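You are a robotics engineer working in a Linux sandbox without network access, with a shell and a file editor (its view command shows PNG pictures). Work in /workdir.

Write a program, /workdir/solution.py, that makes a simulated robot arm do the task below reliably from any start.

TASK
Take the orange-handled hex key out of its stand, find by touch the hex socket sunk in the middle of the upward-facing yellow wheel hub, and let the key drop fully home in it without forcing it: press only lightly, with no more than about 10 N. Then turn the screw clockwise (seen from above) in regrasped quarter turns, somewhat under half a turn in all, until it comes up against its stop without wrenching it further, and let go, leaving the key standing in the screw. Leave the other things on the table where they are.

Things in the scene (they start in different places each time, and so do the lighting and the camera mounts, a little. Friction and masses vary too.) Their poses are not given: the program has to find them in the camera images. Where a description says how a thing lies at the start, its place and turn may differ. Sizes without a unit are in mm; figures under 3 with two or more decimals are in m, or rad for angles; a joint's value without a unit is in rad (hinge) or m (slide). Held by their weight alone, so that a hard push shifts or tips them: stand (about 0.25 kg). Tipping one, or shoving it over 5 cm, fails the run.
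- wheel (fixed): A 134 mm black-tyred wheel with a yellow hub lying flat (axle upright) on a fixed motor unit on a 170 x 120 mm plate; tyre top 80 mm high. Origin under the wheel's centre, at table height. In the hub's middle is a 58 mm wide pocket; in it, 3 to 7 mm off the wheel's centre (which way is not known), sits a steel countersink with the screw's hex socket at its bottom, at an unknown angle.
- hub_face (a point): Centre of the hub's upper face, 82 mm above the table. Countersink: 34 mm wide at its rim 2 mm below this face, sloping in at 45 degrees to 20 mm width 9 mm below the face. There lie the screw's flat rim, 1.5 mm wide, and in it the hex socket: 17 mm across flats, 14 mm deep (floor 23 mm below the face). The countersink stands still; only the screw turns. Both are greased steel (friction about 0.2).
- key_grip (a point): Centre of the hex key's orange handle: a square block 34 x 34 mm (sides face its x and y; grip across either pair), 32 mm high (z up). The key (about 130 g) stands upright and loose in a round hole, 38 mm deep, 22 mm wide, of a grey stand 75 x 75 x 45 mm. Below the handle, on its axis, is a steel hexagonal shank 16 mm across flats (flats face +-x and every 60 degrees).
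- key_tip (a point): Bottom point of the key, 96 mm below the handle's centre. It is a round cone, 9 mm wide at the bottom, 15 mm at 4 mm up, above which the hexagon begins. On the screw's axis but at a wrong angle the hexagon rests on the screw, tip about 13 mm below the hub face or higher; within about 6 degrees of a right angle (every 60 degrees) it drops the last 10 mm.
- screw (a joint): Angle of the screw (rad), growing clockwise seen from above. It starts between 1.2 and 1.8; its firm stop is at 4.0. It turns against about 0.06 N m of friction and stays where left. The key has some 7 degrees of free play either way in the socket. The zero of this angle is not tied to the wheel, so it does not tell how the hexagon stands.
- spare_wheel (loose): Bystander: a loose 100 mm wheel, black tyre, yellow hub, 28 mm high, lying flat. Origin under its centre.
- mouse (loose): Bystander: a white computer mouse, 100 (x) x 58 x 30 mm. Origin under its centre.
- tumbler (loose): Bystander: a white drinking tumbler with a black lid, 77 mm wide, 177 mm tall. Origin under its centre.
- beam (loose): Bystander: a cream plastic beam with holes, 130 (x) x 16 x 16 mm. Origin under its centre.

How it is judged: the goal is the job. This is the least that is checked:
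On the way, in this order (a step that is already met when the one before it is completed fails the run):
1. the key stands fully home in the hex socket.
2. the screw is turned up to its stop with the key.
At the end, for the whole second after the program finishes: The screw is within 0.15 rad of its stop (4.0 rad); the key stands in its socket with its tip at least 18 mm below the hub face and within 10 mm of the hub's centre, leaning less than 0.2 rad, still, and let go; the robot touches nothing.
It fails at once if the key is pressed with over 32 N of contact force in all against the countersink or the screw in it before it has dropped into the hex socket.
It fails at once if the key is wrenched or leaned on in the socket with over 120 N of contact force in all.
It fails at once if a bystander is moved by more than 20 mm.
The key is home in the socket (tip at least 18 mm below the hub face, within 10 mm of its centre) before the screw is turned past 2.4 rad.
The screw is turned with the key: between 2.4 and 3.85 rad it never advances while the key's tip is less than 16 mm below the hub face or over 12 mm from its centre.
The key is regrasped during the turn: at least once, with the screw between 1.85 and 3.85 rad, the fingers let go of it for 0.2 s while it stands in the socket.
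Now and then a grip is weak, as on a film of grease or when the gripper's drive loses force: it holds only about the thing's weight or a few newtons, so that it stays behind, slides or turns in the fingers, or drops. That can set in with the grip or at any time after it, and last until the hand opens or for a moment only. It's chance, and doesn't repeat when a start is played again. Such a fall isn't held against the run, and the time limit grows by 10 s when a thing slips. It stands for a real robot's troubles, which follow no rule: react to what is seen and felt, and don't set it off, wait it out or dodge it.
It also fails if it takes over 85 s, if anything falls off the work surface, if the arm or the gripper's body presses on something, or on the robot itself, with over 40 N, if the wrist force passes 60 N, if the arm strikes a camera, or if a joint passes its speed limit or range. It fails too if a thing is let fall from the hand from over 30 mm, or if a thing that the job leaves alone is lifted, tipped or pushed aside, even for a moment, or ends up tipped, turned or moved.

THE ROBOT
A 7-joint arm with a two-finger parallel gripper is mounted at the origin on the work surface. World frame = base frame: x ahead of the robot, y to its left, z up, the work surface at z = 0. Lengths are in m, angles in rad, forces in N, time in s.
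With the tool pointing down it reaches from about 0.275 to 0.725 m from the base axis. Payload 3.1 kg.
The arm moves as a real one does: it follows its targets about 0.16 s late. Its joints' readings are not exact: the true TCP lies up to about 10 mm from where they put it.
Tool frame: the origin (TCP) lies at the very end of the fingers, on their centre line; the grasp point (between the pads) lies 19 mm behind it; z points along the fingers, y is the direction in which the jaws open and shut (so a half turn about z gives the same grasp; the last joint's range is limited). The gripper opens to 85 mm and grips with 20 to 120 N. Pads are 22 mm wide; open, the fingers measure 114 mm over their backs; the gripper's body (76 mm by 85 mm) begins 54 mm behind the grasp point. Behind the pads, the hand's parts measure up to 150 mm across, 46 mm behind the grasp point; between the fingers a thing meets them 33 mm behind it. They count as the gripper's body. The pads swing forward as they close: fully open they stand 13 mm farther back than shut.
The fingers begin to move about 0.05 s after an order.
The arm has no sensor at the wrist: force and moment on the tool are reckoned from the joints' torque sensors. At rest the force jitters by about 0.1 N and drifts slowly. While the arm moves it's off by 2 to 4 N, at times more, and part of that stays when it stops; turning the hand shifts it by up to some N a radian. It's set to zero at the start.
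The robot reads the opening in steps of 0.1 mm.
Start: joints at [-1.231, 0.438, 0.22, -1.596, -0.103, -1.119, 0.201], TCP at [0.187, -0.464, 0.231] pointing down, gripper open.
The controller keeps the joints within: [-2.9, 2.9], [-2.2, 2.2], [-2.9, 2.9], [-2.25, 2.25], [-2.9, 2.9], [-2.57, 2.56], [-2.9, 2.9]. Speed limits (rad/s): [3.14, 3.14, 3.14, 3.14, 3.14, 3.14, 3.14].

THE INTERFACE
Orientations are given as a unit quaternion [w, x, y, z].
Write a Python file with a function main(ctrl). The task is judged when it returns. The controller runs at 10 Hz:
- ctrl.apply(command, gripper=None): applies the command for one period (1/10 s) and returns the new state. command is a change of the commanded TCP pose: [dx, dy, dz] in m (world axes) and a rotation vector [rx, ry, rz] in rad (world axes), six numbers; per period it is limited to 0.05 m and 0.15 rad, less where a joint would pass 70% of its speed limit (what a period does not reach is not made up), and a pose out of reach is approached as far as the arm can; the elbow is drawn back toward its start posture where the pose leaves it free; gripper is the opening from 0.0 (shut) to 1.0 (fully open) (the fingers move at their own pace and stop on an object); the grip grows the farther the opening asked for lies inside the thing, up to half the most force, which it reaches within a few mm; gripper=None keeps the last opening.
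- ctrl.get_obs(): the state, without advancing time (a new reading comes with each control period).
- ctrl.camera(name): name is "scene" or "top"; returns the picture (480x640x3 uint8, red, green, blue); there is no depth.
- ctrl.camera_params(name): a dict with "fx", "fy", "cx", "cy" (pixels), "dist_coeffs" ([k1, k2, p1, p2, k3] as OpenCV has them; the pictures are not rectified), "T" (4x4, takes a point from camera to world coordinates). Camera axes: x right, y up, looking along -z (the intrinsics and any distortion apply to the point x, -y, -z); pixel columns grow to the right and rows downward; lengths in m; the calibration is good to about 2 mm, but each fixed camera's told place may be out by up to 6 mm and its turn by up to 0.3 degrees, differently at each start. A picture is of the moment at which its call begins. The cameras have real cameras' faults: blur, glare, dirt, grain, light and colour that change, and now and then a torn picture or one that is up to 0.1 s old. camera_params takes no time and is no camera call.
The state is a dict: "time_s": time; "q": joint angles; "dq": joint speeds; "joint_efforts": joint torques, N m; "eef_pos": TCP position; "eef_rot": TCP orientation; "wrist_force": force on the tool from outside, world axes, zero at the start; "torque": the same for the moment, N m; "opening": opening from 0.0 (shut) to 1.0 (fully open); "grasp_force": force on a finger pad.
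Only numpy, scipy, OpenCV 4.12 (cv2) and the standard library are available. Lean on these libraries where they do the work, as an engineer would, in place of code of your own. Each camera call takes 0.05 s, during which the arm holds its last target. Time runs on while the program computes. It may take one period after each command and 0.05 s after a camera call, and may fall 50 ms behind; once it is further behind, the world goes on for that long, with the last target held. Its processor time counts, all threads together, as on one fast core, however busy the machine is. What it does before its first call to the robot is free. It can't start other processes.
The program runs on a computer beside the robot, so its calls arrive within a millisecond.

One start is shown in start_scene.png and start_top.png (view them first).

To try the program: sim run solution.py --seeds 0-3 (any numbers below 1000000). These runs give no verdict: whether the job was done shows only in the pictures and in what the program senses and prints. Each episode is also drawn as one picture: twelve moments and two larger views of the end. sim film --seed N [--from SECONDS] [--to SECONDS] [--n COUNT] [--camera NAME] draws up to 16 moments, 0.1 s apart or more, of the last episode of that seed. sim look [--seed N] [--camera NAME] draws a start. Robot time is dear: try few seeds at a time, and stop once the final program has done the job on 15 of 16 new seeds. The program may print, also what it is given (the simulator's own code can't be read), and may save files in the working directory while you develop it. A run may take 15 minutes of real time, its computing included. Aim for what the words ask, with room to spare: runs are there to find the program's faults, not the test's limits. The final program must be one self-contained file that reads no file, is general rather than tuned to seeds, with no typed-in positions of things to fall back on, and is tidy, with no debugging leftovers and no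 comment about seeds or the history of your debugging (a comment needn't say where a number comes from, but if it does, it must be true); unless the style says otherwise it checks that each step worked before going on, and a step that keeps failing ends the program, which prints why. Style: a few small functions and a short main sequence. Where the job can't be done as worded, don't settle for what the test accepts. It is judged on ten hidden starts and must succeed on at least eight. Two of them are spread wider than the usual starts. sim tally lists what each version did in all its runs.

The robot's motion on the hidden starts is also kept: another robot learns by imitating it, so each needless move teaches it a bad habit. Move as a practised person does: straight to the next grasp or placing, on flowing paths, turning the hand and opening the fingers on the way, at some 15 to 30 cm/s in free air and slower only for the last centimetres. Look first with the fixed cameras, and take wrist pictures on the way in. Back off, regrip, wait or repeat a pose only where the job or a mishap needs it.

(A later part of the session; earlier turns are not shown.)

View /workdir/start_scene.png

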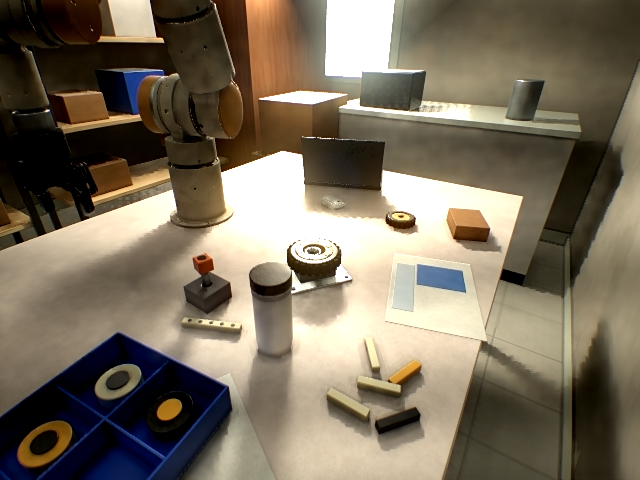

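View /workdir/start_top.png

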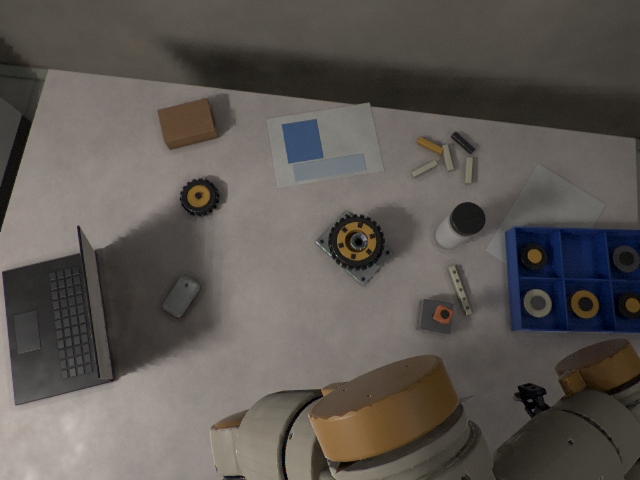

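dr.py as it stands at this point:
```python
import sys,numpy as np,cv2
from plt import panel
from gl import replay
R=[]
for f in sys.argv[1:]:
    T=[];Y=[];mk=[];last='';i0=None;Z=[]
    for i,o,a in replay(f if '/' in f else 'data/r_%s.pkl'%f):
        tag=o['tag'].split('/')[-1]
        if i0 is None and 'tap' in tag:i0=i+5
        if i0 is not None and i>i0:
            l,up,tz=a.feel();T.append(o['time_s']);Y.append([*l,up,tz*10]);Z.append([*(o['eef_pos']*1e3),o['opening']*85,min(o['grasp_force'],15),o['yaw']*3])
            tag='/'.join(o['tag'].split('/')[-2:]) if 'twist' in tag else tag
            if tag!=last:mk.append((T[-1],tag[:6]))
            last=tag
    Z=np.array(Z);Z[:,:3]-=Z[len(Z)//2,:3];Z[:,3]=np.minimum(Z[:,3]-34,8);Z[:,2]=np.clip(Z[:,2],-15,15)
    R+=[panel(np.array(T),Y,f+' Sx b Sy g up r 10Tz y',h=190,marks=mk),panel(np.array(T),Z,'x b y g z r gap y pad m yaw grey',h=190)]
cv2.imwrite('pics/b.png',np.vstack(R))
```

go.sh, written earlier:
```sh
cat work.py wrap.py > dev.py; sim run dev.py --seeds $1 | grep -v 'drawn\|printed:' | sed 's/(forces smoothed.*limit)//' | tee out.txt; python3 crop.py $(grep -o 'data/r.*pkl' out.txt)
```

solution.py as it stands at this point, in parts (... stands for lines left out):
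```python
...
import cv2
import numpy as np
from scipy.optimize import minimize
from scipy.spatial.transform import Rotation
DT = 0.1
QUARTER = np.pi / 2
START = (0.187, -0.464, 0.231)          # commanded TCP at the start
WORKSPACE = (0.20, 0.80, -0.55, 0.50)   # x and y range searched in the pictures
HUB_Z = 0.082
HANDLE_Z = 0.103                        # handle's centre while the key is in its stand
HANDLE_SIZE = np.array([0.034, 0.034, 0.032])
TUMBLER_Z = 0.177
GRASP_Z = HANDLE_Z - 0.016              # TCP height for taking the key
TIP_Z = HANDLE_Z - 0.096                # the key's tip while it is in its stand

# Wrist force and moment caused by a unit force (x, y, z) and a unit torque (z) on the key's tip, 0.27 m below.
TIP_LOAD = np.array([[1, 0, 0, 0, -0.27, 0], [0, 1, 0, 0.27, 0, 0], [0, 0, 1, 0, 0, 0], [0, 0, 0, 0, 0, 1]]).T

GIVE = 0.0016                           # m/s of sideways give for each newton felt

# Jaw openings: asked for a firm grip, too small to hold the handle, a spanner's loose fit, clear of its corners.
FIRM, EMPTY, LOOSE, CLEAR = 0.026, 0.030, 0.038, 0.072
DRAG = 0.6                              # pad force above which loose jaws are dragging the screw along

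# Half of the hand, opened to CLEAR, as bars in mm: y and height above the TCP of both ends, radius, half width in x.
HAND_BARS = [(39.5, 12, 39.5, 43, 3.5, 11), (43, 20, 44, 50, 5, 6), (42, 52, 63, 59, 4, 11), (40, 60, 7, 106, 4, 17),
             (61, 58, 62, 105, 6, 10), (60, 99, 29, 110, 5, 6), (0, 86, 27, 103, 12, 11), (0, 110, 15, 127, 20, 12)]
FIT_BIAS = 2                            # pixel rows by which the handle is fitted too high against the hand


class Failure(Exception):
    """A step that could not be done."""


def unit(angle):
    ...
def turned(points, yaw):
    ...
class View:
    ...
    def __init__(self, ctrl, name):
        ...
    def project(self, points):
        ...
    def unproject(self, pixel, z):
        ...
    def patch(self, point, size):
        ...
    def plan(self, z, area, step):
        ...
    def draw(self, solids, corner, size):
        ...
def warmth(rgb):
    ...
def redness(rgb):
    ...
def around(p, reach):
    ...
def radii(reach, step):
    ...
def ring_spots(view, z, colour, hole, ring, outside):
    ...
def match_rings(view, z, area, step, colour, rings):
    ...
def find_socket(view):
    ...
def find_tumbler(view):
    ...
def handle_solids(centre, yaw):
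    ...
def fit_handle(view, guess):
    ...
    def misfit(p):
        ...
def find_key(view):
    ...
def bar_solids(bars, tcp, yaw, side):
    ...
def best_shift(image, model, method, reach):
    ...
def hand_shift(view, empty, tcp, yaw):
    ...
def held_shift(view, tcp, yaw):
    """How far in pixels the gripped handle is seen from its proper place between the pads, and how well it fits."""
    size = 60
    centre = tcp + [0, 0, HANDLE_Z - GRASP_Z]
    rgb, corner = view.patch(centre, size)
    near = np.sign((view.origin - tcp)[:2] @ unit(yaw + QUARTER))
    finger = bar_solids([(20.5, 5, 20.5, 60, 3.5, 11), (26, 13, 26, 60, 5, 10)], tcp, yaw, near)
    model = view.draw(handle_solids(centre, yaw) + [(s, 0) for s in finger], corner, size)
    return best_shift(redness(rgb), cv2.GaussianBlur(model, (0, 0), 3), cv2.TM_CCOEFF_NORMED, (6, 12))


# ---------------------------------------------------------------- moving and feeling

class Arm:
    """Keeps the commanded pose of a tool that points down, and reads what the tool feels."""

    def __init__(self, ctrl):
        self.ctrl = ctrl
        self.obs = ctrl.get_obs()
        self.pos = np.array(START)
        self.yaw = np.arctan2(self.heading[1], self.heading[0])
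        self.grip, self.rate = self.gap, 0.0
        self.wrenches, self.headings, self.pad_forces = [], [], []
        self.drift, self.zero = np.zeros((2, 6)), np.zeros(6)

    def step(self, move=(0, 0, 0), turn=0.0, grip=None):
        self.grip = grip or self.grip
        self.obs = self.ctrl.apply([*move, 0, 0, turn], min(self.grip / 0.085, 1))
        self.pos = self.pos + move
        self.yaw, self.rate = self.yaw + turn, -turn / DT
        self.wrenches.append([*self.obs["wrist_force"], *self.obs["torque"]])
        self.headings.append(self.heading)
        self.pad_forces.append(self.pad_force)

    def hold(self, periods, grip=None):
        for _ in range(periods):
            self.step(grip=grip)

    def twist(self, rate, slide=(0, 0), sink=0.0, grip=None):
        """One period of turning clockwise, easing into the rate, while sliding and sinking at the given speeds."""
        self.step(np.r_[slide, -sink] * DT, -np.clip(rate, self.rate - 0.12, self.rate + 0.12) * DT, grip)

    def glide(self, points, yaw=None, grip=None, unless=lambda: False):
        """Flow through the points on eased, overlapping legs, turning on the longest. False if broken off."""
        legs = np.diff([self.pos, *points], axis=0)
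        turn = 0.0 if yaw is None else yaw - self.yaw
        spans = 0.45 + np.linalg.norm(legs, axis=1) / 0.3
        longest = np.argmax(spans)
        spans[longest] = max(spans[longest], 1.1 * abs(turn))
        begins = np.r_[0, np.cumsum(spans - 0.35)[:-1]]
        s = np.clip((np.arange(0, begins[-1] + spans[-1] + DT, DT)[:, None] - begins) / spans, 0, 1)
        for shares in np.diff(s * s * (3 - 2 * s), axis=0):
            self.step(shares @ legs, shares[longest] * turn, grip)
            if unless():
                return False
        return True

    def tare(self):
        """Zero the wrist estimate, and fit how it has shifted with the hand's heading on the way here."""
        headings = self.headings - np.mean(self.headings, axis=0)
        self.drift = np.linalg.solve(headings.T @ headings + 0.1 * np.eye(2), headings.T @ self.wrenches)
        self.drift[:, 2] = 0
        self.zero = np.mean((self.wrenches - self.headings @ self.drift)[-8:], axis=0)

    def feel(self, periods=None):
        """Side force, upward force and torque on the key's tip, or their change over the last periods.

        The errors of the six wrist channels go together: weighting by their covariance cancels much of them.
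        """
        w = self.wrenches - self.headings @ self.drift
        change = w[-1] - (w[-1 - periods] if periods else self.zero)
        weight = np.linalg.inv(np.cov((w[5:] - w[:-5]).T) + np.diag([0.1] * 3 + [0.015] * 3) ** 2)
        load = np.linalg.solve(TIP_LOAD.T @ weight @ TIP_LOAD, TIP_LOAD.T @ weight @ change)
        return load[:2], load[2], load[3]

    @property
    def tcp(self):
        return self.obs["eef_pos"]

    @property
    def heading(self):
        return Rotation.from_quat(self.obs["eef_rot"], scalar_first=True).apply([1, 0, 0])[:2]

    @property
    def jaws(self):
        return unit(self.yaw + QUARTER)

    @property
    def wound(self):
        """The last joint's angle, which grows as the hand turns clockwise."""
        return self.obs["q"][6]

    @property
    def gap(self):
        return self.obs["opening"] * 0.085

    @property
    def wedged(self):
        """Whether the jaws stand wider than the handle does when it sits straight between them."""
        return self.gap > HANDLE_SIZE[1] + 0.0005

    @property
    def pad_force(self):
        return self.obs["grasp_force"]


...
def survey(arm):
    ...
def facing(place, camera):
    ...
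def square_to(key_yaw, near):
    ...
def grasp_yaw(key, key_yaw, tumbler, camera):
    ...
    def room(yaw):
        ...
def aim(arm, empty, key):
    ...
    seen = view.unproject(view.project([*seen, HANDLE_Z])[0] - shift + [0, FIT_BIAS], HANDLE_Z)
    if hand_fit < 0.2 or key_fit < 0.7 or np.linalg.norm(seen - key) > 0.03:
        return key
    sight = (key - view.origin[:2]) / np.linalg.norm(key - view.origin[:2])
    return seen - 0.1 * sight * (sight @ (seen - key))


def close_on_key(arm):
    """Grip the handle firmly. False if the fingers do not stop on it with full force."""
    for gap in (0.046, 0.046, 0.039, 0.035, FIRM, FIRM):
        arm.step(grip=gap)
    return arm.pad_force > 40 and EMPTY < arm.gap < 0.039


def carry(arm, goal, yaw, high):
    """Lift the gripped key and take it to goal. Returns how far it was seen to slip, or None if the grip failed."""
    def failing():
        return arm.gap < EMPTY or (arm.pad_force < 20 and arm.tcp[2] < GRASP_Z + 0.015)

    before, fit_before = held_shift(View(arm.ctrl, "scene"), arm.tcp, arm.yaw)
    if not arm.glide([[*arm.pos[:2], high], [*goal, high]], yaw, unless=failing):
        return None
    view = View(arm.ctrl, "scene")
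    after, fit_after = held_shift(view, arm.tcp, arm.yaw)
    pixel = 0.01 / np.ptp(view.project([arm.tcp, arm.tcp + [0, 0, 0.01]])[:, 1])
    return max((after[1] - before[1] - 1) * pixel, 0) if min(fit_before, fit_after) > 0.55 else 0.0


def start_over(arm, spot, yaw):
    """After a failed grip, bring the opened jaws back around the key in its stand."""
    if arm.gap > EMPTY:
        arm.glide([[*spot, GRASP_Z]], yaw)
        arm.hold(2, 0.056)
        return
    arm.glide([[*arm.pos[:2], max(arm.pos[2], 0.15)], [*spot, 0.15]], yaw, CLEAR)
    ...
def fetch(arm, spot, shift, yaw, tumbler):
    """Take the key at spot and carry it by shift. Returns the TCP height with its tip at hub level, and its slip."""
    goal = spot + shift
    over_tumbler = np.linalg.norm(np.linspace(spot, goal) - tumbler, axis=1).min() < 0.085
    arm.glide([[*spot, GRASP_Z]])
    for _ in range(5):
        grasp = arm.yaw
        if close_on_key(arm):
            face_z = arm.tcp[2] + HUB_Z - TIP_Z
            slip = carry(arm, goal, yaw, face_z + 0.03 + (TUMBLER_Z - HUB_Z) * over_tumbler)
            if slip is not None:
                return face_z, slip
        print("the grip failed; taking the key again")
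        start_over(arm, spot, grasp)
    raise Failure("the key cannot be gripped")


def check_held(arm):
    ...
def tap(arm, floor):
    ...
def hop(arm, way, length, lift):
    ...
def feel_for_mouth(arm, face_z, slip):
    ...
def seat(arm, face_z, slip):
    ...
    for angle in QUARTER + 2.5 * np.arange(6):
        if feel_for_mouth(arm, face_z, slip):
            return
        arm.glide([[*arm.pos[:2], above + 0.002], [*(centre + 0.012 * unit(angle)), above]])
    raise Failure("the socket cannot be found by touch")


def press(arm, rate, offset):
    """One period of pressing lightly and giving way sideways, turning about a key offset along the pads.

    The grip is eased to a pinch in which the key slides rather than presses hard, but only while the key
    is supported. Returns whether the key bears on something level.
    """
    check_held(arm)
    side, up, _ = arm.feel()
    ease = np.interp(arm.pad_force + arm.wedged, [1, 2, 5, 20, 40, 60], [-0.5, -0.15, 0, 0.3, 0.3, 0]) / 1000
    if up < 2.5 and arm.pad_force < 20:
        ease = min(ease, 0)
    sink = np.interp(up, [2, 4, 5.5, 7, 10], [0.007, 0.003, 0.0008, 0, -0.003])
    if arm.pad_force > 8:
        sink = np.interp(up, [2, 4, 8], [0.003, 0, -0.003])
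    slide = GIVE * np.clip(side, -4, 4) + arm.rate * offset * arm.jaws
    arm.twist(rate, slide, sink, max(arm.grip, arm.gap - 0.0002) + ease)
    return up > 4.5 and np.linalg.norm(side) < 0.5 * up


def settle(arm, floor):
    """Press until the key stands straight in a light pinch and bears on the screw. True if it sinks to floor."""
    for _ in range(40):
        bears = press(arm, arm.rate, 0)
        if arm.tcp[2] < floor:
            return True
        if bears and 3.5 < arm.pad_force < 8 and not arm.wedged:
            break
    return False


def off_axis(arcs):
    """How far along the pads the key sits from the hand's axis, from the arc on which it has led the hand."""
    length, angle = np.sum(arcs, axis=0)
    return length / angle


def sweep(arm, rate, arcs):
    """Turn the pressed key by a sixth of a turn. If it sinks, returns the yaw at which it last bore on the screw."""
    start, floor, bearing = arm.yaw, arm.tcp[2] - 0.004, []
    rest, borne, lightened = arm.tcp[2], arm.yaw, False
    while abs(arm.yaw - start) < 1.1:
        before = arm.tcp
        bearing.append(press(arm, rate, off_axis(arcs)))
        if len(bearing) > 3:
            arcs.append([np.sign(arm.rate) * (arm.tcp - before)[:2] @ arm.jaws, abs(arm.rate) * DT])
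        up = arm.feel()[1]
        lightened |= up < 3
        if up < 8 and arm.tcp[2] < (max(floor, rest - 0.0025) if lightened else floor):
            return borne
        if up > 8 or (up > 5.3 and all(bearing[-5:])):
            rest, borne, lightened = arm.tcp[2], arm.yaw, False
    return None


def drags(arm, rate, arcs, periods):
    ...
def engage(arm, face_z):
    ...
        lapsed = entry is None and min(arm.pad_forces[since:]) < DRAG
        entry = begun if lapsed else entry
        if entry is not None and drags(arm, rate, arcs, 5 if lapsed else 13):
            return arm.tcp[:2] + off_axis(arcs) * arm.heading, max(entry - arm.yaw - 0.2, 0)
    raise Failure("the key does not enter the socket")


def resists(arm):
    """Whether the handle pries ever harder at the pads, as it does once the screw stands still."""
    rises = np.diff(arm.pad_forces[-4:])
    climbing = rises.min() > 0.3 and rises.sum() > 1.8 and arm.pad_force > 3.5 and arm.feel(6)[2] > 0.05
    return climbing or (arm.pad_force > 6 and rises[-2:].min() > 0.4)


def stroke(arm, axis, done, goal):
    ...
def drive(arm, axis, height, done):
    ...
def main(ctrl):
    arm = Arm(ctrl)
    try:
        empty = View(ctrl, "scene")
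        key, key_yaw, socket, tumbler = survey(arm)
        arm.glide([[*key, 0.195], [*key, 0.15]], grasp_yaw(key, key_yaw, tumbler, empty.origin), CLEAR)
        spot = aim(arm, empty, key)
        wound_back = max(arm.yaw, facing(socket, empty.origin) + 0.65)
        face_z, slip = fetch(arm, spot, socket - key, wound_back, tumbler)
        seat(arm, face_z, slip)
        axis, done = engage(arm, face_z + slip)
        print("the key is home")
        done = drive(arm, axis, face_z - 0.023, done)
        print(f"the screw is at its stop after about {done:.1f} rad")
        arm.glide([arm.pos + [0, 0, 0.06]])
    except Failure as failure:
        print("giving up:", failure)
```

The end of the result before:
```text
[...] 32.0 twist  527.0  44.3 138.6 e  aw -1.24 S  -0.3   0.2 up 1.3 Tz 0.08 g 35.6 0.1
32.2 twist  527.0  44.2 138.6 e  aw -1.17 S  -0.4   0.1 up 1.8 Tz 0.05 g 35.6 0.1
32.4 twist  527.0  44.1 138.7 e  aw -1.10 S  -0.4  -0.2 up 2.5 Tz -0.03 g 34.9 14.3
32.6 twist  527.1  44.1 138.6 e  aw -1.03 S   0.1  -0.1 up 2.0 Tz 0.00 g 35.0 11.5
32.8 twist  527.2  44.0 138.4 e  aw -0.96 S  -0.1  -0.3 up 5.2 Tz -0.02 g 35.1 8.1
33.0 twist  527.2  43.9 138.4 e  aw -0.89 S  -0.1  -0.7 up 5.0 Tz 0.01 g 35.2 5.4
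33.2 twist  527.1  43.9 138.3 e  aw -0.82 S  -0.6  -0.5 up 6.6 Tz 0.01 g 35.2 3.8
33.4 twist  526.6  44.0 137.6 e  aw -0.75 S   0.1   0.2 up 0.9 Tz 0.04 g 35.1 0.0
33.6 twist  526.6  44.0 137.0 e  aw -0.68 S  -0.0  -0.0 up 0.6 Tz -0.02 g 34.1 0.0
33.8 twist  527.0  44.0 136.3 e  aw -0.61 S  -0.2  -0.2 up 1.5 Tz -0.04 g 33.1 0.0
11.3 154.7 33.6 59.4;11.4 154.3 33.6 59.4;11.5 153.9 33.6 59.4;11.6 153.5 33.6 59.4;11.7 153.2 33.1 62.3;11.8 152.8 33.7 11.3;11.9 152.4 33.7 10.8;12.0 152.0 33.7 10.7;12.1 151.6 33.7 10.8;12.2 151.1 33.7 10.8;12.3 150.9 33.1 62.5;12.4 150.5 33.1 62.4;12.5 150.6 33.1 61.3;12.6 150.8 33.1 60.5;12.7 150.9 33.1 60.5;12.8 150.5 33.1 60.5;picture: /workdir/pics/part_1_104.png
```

```bash
cd /workdir && cp work.py work_v22.py && python3 - <<'E'
s=open('work.py').read()
def rep(a,b):
    global s
    assert a in s,a
    s=s.replace(a,b)
def block(a,b,new):
    global s
    i=s.index(a);j=s.index(b,i) if b else len(s);s=s[:i]+new+s[j:]
block('''    @property
    def wedged(''','''    @property
    def pad_force''','')
block("def close_on_key(","def carry(",'''def close_on_key(arm):
    """Grip the handle squarely and firmly. False if the fingers do not stop on it with full force.

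    Jaws that close off centre would lock the key at a lean, so they first slide down it lightly
    while the hand gives way toward its axis.
    """
    for gap in (0.046, 0.046, 0.037):
        arm.step(grip=gap)
    arm.tare()
    for n in range(30):
        touching = arm.pad_force > 0.5
        slide = 3 * GIVE * np.clip(arm.feel()[0] @ arm.jaws, -2, 2) * arm.jaws * touching
        ease = np.interp(arm.pad_force, [0.5, 1.5, 4, 10], [-0.6, -0.25, 0, 0.3]) / 1000
        arm.twist(0, slide, 0.003 * touching, arm.grip + ease)
        print("   c %.1f N %.1f side %.1f up %.1f y %.1f z %.1f" % (arm.gap * 1e3, arm.pad_force, arm.feel()[0] @ arm.jaws, arm.feel()[1], arm.tcp[:2] @ arm.jaws * 1e3, arm.tcp[2] * 1e3)) #D
        if arm.gap < 0.0342:
            break
    arm.hold(2, FIRM)
    print("grip %.1f %.0f n %d" % (arm.gap * 1e3, arm.pad_force, n)) #D
    return arm.pad_force > 40 and EMPTY < arm.gap < 0.039


''')
rep("    for n in range(30):\n        touching","    for _ in range(30):\n        touching")
rep('''%.0f n %d" % (arm.gap * 1e3, arm.pad_force, n))''','''%.0f n %d" % (arm.gap * 1e3, arm.pad_force, _))''')
block("def press(","def off_axis(",'''def press(arm, rate, offset):
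    """One period of pressing lightly and giving way sideways, turning about a key offset along the pads.

    Once the key is supported and centred, the grip is eased to a pinch in which it slides rather than
    presses hard. Returns whether the key bears on something level.
    """
    check_held(arm)
    side, up, _ = arm.feel()
    push = np.linalg.norm(side)
    ease = np.interp(arm.pad_force, [1, 2, 5.5, 20, 50], [-0.5, -0.15, 0, 0.3, 0.15]) / 1000
    if arm.pad_force < 20 and (up < 2.5 or push > 2):
        ease = min(ease, 0)
    sink = np.interp(up, [2, 4, 5.5, 7, 10], [0.007, 0.003, 0.0008, 0, -0.003])
    if arm.pad_force > 8:
        sink = np.interp(up, [2, 4, 8], [0.003, 0, -0.003])
    slide = GIVE * np.clip(side, -4, 4) + arm.rate * offset * arm.jaws
    arm.twist(rate, slide, sink, max(arm.grip, arm.gap - 0.0002) + ease)
    return up > 4.5 and push < 0.5 * up


def settle(arm, floor):
    """Press until the key bears on the screw in a light pinch. True if it sinks to floor instead."""
    for _ in range(35):
        if press(arm, 0, 0) and arm.pad_force < 8 or arm.tcp[2] < floor:
            break
    return arm.tcp[2] < floor


''')
block("def sweep(","def resists(",'''def sweep(arm, rate, arcs, angle):
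    """Turn the pressed key by angle. If it sinks, stops and returns the yaw at which it last bore on the screw."""
    start, floor, bearing = arm.yaw, arm.tcp[2] - 0.004, []
    rest, borne, lightened = arm.tcp[2], arm.yaw, False
    while abs(arm.yaw - start) < angle:
        before = arm.tcp
        bearing.append(press(arm, rate, off_axis(arcs)))
        if abs(arm.rate) > 0.3:
            arcs.append([np.sign(arm.rate) * (arm.tcp - before)[:2] @ arm.jaws, abs(arm.rate) * DT])
        up = arm.feel()[1]
        lightened |= up < 3
        if up < 8 and arm.tcp[2] < (max(floor, rest - 0.0025) if lightened else floor):
            return borne
        if up > 8 or (up > 5.3 and all(bearing[-5:])):
            rest, borne, lightened = arm.tcp[2], arm.yaw, False
    return None


def drags(arm, rate):
    """Whether the key takes the screw along, for then it stays against the turning pads as they open.

    A key that has not entered would topple out of loose jaws, so they close again as soon as it comes free.
    """
    pinch = arm.grip
    for n in range(12):
        arm.twist(rate, grip=arm.gap + 0.0005)
        if arm.pad_force < DRAG:
            break
        if n > 1 and arm.gap > 0.0354:
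            return True
    arm.twist(rate, grip=pinch)
    return False


def engage(arm, face_z):
    """Turn the key in the socket's mouth until it has entered. Returns the screw's axis and the angle it has turned."""
    start, rate, arcs = arm.yaw, 0.35, [[0, 0.3]]
    entry = start if settle(arm, min(arm.tcp[2] - 0.005, face_z - 0.0175)) else None
    print("settled t %.1f %s depth %.1f" % (arm.obs["time_s"], entry, (face_z - arm.tcp[2]) * 1e3)) #D
    for _ in range(9):
        rate = -0.35 if arm.wound > 1.1 else 0.35 if arm.yaw > start - 0.5 else rate
        begun = arm.yaw
        if entry is None:
            entry = sweep(arm, rate, arcs, 1.1)
        while entry is not None and abs(entry - arm.yaw) < FREE_PLAY + 0.08:
            press(arm, rate, off_axis(arcs))
        home = drags(arm, rate) #D
        print("sweep t %.1f entry %s swept %.2f offset %.1f" % (arm.obs["time_s"], entry and round(entry - arm.yaw, 2), start - arm.yaw, off_axis(arcs) * 1e3), home, np.round(arm.pad_forces[-6:], 1)) #D
        if drags(arm, rate):
            turned_by = (begun if entry is None else entry) - arm.yaw - FREE_PLAY
            return arm.tcp[:2] + off_axis(arcs) * arm.heading, max(turned_by, 0)
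        entry = None
    raise Failure("the key does not enter the socket")


''')
rep("        home = drags(arm, rate) #D\n","        entered = drags(arm, rate)\n")
rep(", home, np.round",", entered, np.round")
rep("        if drags(arm, rate):\n","        if entered:\n")
rep("def sweep(arm, rate, arcs, angle):\n    \"\"\"Turn the pressed key by angle. If it sinks, stops and returns","def sweep(arm, rate, arcs):\n    \"\"\"Turn the pressed key by a sixth of a turn. If it sinks, returns")
rep("< angle:","< 1.1:");rep("arcs, 1.1)","arcs)")
rep("GIVE = 0.0016 ","FREE_PLAY = np.radians(14)              # of the key in the socket, from one side to the other\nGIVE = 0.0016 ")
rep('print("the key is home")','print("the key is in the socket")')
open('work.py','w').write(s)
E
sh go.sh 101,104,18; python3 dr.py $(grep -o 'data/r.*pkl' out.txt)
```

View /workdir/pics/b.png

```text
seed 101: ran (41.09 s, 0.19 s of it while the program computed)
  peaks : {'wrist_N': 11.61, 'joint_speed': 0.37}
    aim [-1.25  1.5 ] 0.75 0.84 [0.6 7.9] along y 7.9
       c 36.4 N 0.3 side -0.1 up -0.5 y -87.5 z 86.9
       c 35.8 N 2.5 side -0.8 up -0.8 y -87.6 z 87.2
       c 35.7 N 3.8 side -0.8 up -0.2 y -87.5 z 87.2
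       c 35.7 N 3.9 side -0.6 up 1.5 y -87.6 z 87.1
       c 35.7 N 3.5 side -0.6 up 3.1 y -87.8 z 87.0
       c 35.6 N 2.7 side -0.5 up 4.4 y -88.2 z 86.9
       c 35.5 N 3.1 side -1.0 up 6.2 y -88.5 z 86.6
       c 35.4 N 3.3 side -0.9 up 6.8 y -88.8 z 86.3
       c 35.4 N 3.0 side -0.7 up 5.9 y -89.1 z 86.0
       c 35.3 N 2.8 side -0.7 up 5.3 y -89.5 z 85.7
       c 35.1 N 2.7 side -0.7 up 5.1 y -89.9 z 85.4
       c 35.0 N 2.9 side -0.9 up 6.0 y -90.2 z 85.0
       c 34.9 N 2.9 side -1.0 up 6.4 y -90.6 z 84.8
       c 34.8 N 2.8 side -1.1 up 7.0 y -90.9 z 84.4
       c 34.7 N 2.7 side -1.0 up 6.2 y -91.3 z 84.1
       c 34.5 N 2.6 side -0.8 up 5.4 y -91.8 z 83.8
       c 34.4 N 2.6 side -0.8 up 5.3 y -92.3 z 83.4
       c 34.3 N 2.7 side -0.8 up 5.8 y -92.8 z 83.1
       c 34.2 N 2.9 side -0.8 up 6.2 y -93.2 z 82.8
    grip 33.2 59 n 18
    held [ 0.  -1.5] [ 0.25 -2.25] 0.83 0.78
    tap t 10.6 depth 3.4 side [ 1.1 -1.8] up 3.4 at [527.5  96.3]
    wall None
    tap t 13.7 depth 9.4 side [-1.3 -0.1] up 8.0 at [531.5  89.8]
    wall None
    tap t 16.1 depth 11.7 side [-3.  -2.3] up 6.1 at [533.4  86.3]
    settled t 16.9 None depth 13.0
    sweep t 20.4 entry None swept 1.19 offset 6.3 False [5.3 5.3 5.3 5.3 0.1 9.6]
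    sweep t 23.8 entry None swept 2.38 offset 6.9 False [5.6 5.7 5.8 5.7 0.1 1.4]
    sweep t 25.6 entry -0.45 swept 1.92 offset 7.1 True [6.6 4.8 4.8 2.  1.1 0.9]
    the key is in the socket
    stroke t 29.0 done 1.07 False gap 38.0 moved [ 2.  -0.7] 0.2 0.5 1.0 1.1 0.9 0.3 0.3 0.1 0.1 0.0 0.0 0.0 0.0 0.0 0.0 0.0 0.0 0.0 0.0 0.1 0.6 1.4 1.7 1.8 1.9 2.0 2.1 2.2 2.3 2.4 2.5 2.4 2.4 2.4
    stroke t 35.2 done 2.63 False gap 39.2 moved [-0.3 -0.9] 17.3 0.6 0.3 1.6 2.7 2.7 2.4 2.1 1.8 1.7 1.7 1.6 1.6 1.6 1.6 1.6 1.7 1.6 1.6 1.6 1.7 1.6 2.0 2.2 2.4 2.6 2.6 2.6 2.5 2.5 2.5 2.5 2.4 2.4 2.4 2.4
    stroke t 38.8 done 2.80 True gap 38.0 moved [-0.3 -0.5] 0.1 0.2 0.3 0.7 1.3 1.9 2.1 3.2 4.1 5.0
    the screw is at its stop after about 2.8 rad
    data/r_2615218.pkl
seed 104: ran (42.78 s, 0.13 s of it while the program computed)
  peaks : {'wrist_N': 22.37, 'joint_speed': 0.37}
    aim [0.75 2.  ] 0.84 0.90 [ 7.3 -4.2] along y -8.2
       c 36.4 N 0.0 side -0.1 up 0.3 y -659.5 z 88.0
       c 35.8 N 2.2 side -0.2 up 0.7 y -659.5 z 87.8
       c 35.7 N 4.2 side -0.4 up 1.7 y -659.6 z 87.8
       c 35.7 N 4.1 side -0.2 up 3.5 y -659.6 z 87.7
       c 35.7 N 2.3 side -0.6 up 3.8 y -660.0 z 87.5
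       c 35.6 N 3.7 side -0.8 up 5.6 y -660.2 z 87.2
       c 35.5 N 3.3 side -0.9 up 5.8 y -660.3 z 86.9
       c 35.4 N 2.7 side -0.9 up 4.9 y -660.7 z 86.4
       c 35.3 N 2.3 side -1.0 up 4.7 y -661.1 z 85.9
       c 35.1 N 2.2 side -1.0 up 4.9 y -661.6 z 85.4
       c 35.0 N 1.9 side -0.7 up 3.5 y -662.2 z 85.0
       c 34.7 N 1.7 side -0.8 up 3.8 y -662.9 z 84.6
       c 34.6 N 3.7 side -1.0 up 3.6 y -663.3 z 84.4
       c 34.5 N 3.8 side -0.8 up 5.3 y -663.3 z 84.4
       c 34.5 N 2.4 side -0.7 up 4.3 y -663.7 z 84.1
       c 34.4 N 3.6 side -0.8 up 5.7 y -664.0 z 83.8
       c 34.3 N 2.7 side -0.8 up 5.0 y -664.3 z 83.4
       c 34.2 N 3.3 side -0.8 up 5.5 y -664.7 z 83.2
    grip 33.2 60 n 17
    held [-1.25 -2.75] [-1.5  -0.75] 0.86 0.91
    tap t 14.1 depth 8.7 side [2.4 1.4] up 3.3 at [520.8  41.1]
    wall None
    tap t 16.0 depth 10.8 side [-0.8 -0.5] up 5.7 at [523.5  42.3]
    wall None
    tap t 18.1 depth 13.2 side [0.3 0.1] up 0.6 at [525.7  44.3]
    settled t 19.3 None depth 17.5
    sweep t 22.8 entry None swept 1.19 offset -2.0 False [5.3 5.3 5.4 5.4 0.  7.7]
    sweep t 26.2 entry None swept 2.38 offset -0.8 False [5.5 5.5 5.4 0.5 0.1 4.1]
    sweep t 30.4 entry -0.49 swept 1.08 offset 0.4 True [6.2 6.2 1.6 1.4 1.2 1.2]
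    the key is in the socket
    stroke t 34.2 done 1.60 False gap 38.0 moved [ 0.8 -0.5] 0.1 0.6 1.1 1.1 1.7 0.6 0.0 0.0 0.0 0.0 0.0 0.0 0.0 0.0 0.0 0.0 0.0 0.1 0.6 1.2 1.3 1.4 1.4 1.4 1.4 1.4 1.4 1.4 1.4 1.4 1.4 1.4 1.4 1.4 1.4 1.4 1.4 1.4
    stroke t 40.5 done 2.80 True gap 38.0 moved [ 0.1 -0.6] 0.0 0.0 0.0 0.0 0.1 1.2 1.3 1.4 1.6 1.8 2.1 2.4 2.4 2.2 1.9 1.7 1.6 1.6 1.8 2.1 2.2 2.2 2.1 1.9 1.9 1.8 1.8 1.8 1.9 1.9 1.9 1.9 1.9 2.0 2.1 2.7 3.7 4.5
    the screw is at its stop after about 2.8 rad
    data/r_2801172.pkl
seed 18: ran (30.14 s, 0.19 s of it while the program computed)
  peaks : {'wrist_N': 14.87, 'joint_speed': 0.37}
    aim [1.25 2.  ] 0.50 0.93 [ 4.4 -5.1] along y -6.1
       c 36.4 N 0.0 side 0.0 up 0.0 y -402.0 z 87.1
       c 35.8 N 0.2 side 0.2 up 0.3 y -402.7 z 87.3
       c 35.3 N 6.0 side 0.1 up 1.4 y -403.0 z 87.4
       c 35.3 N 5.9 side 0.3 up 2.2 y -403.1 z 87.4
       c 35.4 N 4.2 side 0.3 up 3.8 y -403.0 z 87.2
       c 35.4 N 3.6 side -0.2 up 5.3 y -403.1 z 87.1
       c 35.4 N 2.8 side -0.5 up 6.0 y -403.2 z 86.8
       c 35.3 N 3.3 side -0.9 up 6.7 y -403.3 z 86.6
       c 35.3 N 3.2 side -0.6 up 6.8 y -403.6 z 86.4
       c 35.2 N 3.1 side -0.7 up 6.3 y -403.9 z 86.1
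       c 35.1 N 3.1 side -0.7 up 5.8 y -404.2 z 85.7
       c 35.0 N 3.0 side -0.8 up 6.0 y -404.5 z 85.4
       c 34.9 N 2.9 side -0.9 up 5.4 y -404.8 z 85.1
       c 34.8 N 2.8 side -0.9 up 5.4 y -405.2 z 84.8
       c 34.7 N 2.7 side -1.0 up 5.3 y -405.6 z 84.5
       c 34.6 N 2.6 side -1.2 up 4.2 y -406.0 z 84.2
       c 34.4 N 2.5 side -1.1 up 4.5 y -406.5 z 83.8
       c 34.3 N 2.3 side -1.1 up 4.6 y -407.0 z 83.5
       c 34.1 N 2.5 side -1.2 up 5.3 y -407.5 z 83.1
    grip 33.2 60 n 18
    held [ 1.75 -1.25] [ 0.5  -0.75] 0.96 0.88
    tap t 12.6 depth 10.6 side [0.6 3.2] up 4.2 at [577.4 115.8]
    wall None
    tap t 14.1 depth 11.8 side [-1.1 -0. ] up 6.3 at [577.4 117.9]
    settled t 15.1 None depth 13.0
    sweep t 18.3 entry 0.42 swept 1.09 offset 1.5 False [ 5.5  5.5  5.5  5.6  0.5 11.9]
    sweep t 21.8 entry None swept 2.31 offset 2.0 True [5.7 5.7 5.6 1.9 1.4 1.2]
    the key is in the socket
    stroke t 23.2 done 1.88 False gap 38.0 moved [-0.5 -0. ] 0.1 0.2 1.1 1.1 1.2 1.4 1.6 1.6 1.6 1.6 1.6 1.5 1.4 1.4
    stroke t 27.9 done 2.41 True gap 38.0 moved [ 0.  -0.3] 0.0 0.0 0.0 0.1 0.3 1.1 1.1 1.1 1.1 1.2 1.2 1.2 1.3 1.8 2.1 2.2 2.3 3.0 4.1 5.2 6.1
    the screw is at its stop after about 2.4 rad
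    data/r_2671879.pkl
3 run
```

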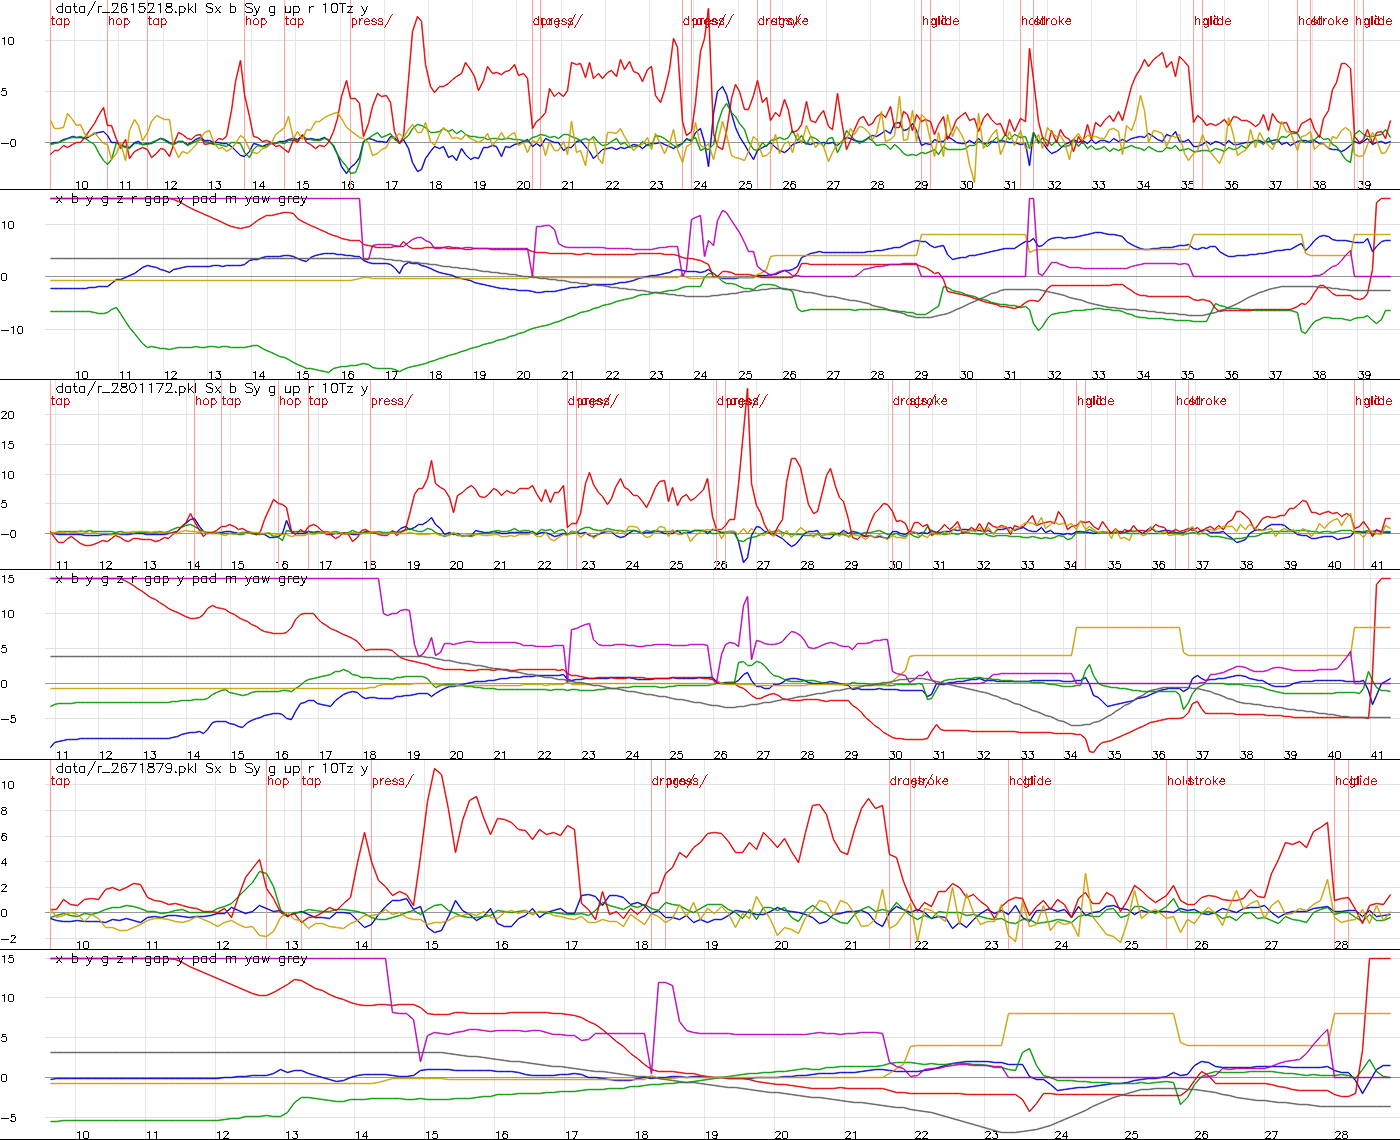

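```bash
cd /workdir && python3 - <<'E'
s=open('work.py').read()
def rep(a,b):
    global s
    assert a in s,a
    s=s.replace(a,b)
rep("slide = 3 * GIVE * np.clip(arm.feel()[0] @ arm.jaws, -2, 2)","slide = 4.5 * GIVE * np.clip(arm.feel()[0] @ arm.jaws, -1.5, 1.5)")
rep("[0.5, 1.5, 4, 10], [-0.6, -0.25, 0, 0.3]) / 1000\n        arm.twist(0, slide, 0.003 * touching","[0.5, 2, 4.5, 10], [-0.6, -0.25, 0, 0.3]) / 1000\n        arm.twist(0, slide, 0.004 * touching")
s=''.join(l for l in s.splitlines(True) if 'print("   c %' not in l)
rep("    arm.tare()\n    for _ in range(30):","    arm.tare()\n    y0 = arm.tcp[:2] @ arm.jaws #D\n    for _ in range(30):")
rep('''%.0f n %d" % (arm.gap * 1e3, arm.pad_force, _))''','''%.0f n %d moved %.1f" % (arm.gap * 1e3, arm.pad_force, _, (arm.tcp[:2] @ arm.jaws - y0) * 1e3))''')
rep("FIT_BIAS = 2  ","FIT_BIAS = 2.2")
rep('''    goal = spot + shift
    over_tumbler = np.linalg.norm(np.linspace(spot, goal) - tumbler''','''    over_tumbler = np.linalg.norm(np.linspace(spot, spot + shift) - tumbler''')
rep('''        grasp = arm.yaw
        if close_on_key(arm):
            face_z = arm.tcp[2] + HUB_Z - TIP_Z
            slip = carry(arm, goal,''','''        grasp = arm.yaw
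        if close_on_key(arm):
            spot, face_z = arm.tcp[:2], arm.tcp[2] + HUB_Z - TIP_Z
            slip = carry(arm, spot + shift,''')
rep("[1, 2, 5.5, 20, 50]","[1, 2, 5, 20, 50]")
rep("(up < 2.5 or push > 2):","(up < 2.5 or (push > 2 and up < 8)):")
rep("    slide = GIVE * np.clip(side, -4, 4) + arm.rate * offset * arm.jaws\n",
"""    bounce = 0.002 * side / max(push, 0.7) * (rate != 0)
    slide = GIVE * np.clip(side, -3, 3) + bounce + arm.rate * offset * arm.jaws
""")
rep('''    Once the key is supported and centred, the grip is eased to a pinch in which it slides rather than
    presses hard. Returns whether the key bears on something level.''','''    The hexagon cannot enter while it hugs the countersink, so it is bounced off toward the middle.
    Once the key is supported and centred, the grip is eased to a pinch in which it slides rather than
    presses hard. Returns whether the key bears on something level.''')
rep("        if arm.pad_force < DRAG:\n            break","        if arm.pad_force < DRAG / 2:\n            break")
rep("arm.twist(rate, grip=pinch)","arm.twist(rate, grip=pinch + 0.00015)")
rep("FREE_PLAY + 0.08","FREE_PLAY + 0.1")
rep('''        begun = arm.yaw
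''','''        if rate * arm.rate < 0:
            for _ in range(8):
                arm.twist(rate, sink=-0.003)
        begun = arm.yaw
''')
rep("arm.wound > 1.1","arm.wound > 1.2")
rep("empty.origin) + 0.65","empty.origin) + 0.9")
open('work.py','w').write(s)
E
sh go.sh 101,104,25,26; python3 dr.py $(grep -o 'data/r.*pkl' out.txt)
```

View /workdir/pics/b.png

```text
seed 101: ran (27.56 s, 0.11 s of it while the program computed)
  peaks : {'wrist_N': 11.79, 'joint_speed': 0.37}
    aim [-1.25  1.5 ] 0.75 0.84 [1.1 7.2] along y 7.2
    grip 33.2 59 n 14 moved -5.3
    held [-0.25 -1.5 ] [-0.5 -2.5] 0.84 0.89
    tap t 11.7 depth 8.4 side [ 1.6 -3. ] up 4.3 at [528.3  89.7]
    wall None
    tap t 14.1 depth 12.5 side [ 3.1 -2.2] up 5.1 at [530.6  85.9]
    settled t 14.9 None depth 13.7
    sweep t 18.1 entry 0.49 swept 1.09 offset 5.1 True [5.8 5.9 1.5 1.2 1.  0.9]
    the key is in the socket
    stroke t 20.4 done 1.87 False gap 38.0 moved [-1.5  5.1] 0.0 0.2 1.3 1.4 1.4 1.5 1.6 1.7 1.9 2.0 2.0 2.0 2.0 2.0 1.9 2.0 2.0 2.0 2.0 2.1 2.3 2.4 2.4
    stroke t 25.3 done 2.57 True gap 38.0 moved [ 0.1 -1. ] 1.3 0.2 1.0 1.8 2.2 2.0 1.8 1.6 1.7 1.8 1.8 1.7 1.7 1.6 1.5 1.4 1.4 1.1 1.2 1.4 1.5 2.8 4.2 5.4
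    the screw is at its stop after about 2.6 rad
    data/r_2615218.pkl
seed 104: ran (30.05 s, 0.1 s of it while the program computed)
  peaks : {'wrist_N': 10.58, 'joint_speed': 0.37}
    aim [0.75 2.  ] 0.84 0.90 [ 7.6 -4.7] along y -8.6
    grip 33.2 60 n 10 moved -5.1
    held [-1. -2.] [-1.5  0. ] 0.86 0.94
    tap t 13.8 depth 10.6 side [-0.6  2.6] up 8.1 at [526.2  39.4]
    wall None
    tap t 15.7 depth 13.0 side [0.8 1.7] up 2.1 at [526.2  42.6]
    settled t 16.8 None depth 17.2
    sweep t 20.1 entry 0.49 swept 1.12 offset -2.5 True [6.  6.1 1.6 1.4 1.2 1.2]
    the key is in the socket
    stroke t 22.2 done 1.87 False gap 38.0 moved [ 0.  -1.3] 0.0 0.8 1.3 1.3 1.4 1.6 1.9 2.2 2.3 2.2 2.0 1.9 1.9 1.8 1.7 1.6 1.6 1.5 1.5 1.5 1.5 1.5
    stroke t 27.8 done 2.66 True gap 38.0 moved [0.6 0.6] 0.6 0.0 0.0 0.1 0.2 1.1 1.2 1.2 1.4 1.5 1.6 1.6 1.7 1.8 1.8 1.9 2.0 2.1 2.2 2.3 2.3 2.3 2.2 2.2 2.2 2.1 2.1 2.8 3.9 4.6
    the screw is at its stop after about 2.7 rad
    data/r_2801172.pkl
seed 25: ran (27.36 s, 0.11 s of it while the program computed)
  peaks : {'wrist_N': 13.45, 'joint_speed': 0.37}
    aim [-3.  3.] 0.83 0.90 [ 9.2 -0.3] along y -1.7
    grip 33.2 60 n 13 moved -5.5
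    held [-2.5  -0.75] [-3.    0.25] 0.92 0.87
    tap t 10.2 depth 6.0 side [-1.7  0.8] up 8.2 at [524.6 -34.4]
    wall None
    tap t 11.9 depth 7.5 side [ 1.3 -0.1] up 2.1 at [525.2 -30.9]
    wall None
    tap t 13.8 depth 9.5 side [-2.5  0.7] up 7.7 at [529.9 -31.5]
    settled t 14.8 None depth 9.7
    sweep t 16.3 entry 0.49 swept 0.49 offset 2.6 True [6.4 6.5 1.6 1.3 1.2 1.1]
    the key is in the socket
    stroke t 18.5 done 1.87 False gap 38.0 moved [-1.8 -0.5] 0.0 0.8 1.1 1.1 1.1 1.2 1.3 1.3 1.5 1.7 1.8 1.9 2.0 2.0 2.0 2.0 2.0 2.0 2.0 2.0 2.0 2.0
    stroke t 25.1 done 2.97 True gap 38.0 moved [0.6 0. ] 0.0 0.0 0.0 0.0 0.3 1.2 1.2 1.2 1.2 1.2 1.2 1.2 1.2 1.3 1.4 1.3 1.3 1.3 1.4 1.4 1.4 1.4 1.3 1.3 1.3 1.3 1.3 1.3 1.3 1.3 1.3 1.3 1.3 1.3 1.3 1.3 1.3 1.3 2.2 3.4 4.5
    the screw is at its stop after about 3.0 rad
    data/r_2540881.pkl
seed 26: ran (32.36 s, 0.11 s of it while the program computed)
  peaks : {'wrist_N': 19.7, 'joint_speed': 0.38}
    aim [-0.75  1.  ] 0.86 0.95 [13.7 -1.6] along y -7.5
    grip 33.2 60 n 12 moved -3.2
    held [-1. -2.] [-1.25 -1.  ] 0.92 0.93
    tap t 11.4 depth 10.2 side [0.1 5. ] up 4.2 at [617.  -20.2]
    wall None
    tap t 13.2 depth 10.9 side [-1.4  0.1] up 7.4 at [616.6 -18.2]
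    wall None
    tap t 15.0 depth 10.5 side [-2.6 -3. ] up 10.2 at [618.1 -15.3]
    settled t 15.4 None depth 10.7
    sweep t 18.9 entry None swept 1.19 offset 0.2 False [4.8 4.9 5.  5.1 0.1 3.9]
    sweep t 21.7 entry 0.49 swept 2.17 offset -0.5 True [5.1 5.2 0.3 0.6 0.9 1. ]
    the key is in the socket
    stroke t 23.9 done 1.87 False gap 38.0 moved [-0.9 -0. ] 0.1 0.8 1.3 1.4 1.6 1.8 1.7 1.6 1.6 1.6 1.6 1.6 1.6 1.6 1.6 1.6 1.6 1.7 1.7 1.7 1.8 1.8
    stroke t 30.1 done 2.86 True gap 38.0 moved [0.4 0.3] 0.0 0.0 0.0 0.1 0.2 1.1 1.1 1.1 1.2 1.2 1.2 1.2 1.2 1.7 2.2 2.4 2.4 2.4 2.4 2.3 2.3 2.3 2.3 2.3 2.4 2.4 2.4 2.3 2.3 2.3 2.3 2.3 2.4 3.7 4.7 5.6 6.3
    the screw is at its stop after about 2.9 rad
    data/r_2830627.pkl
4 run
```

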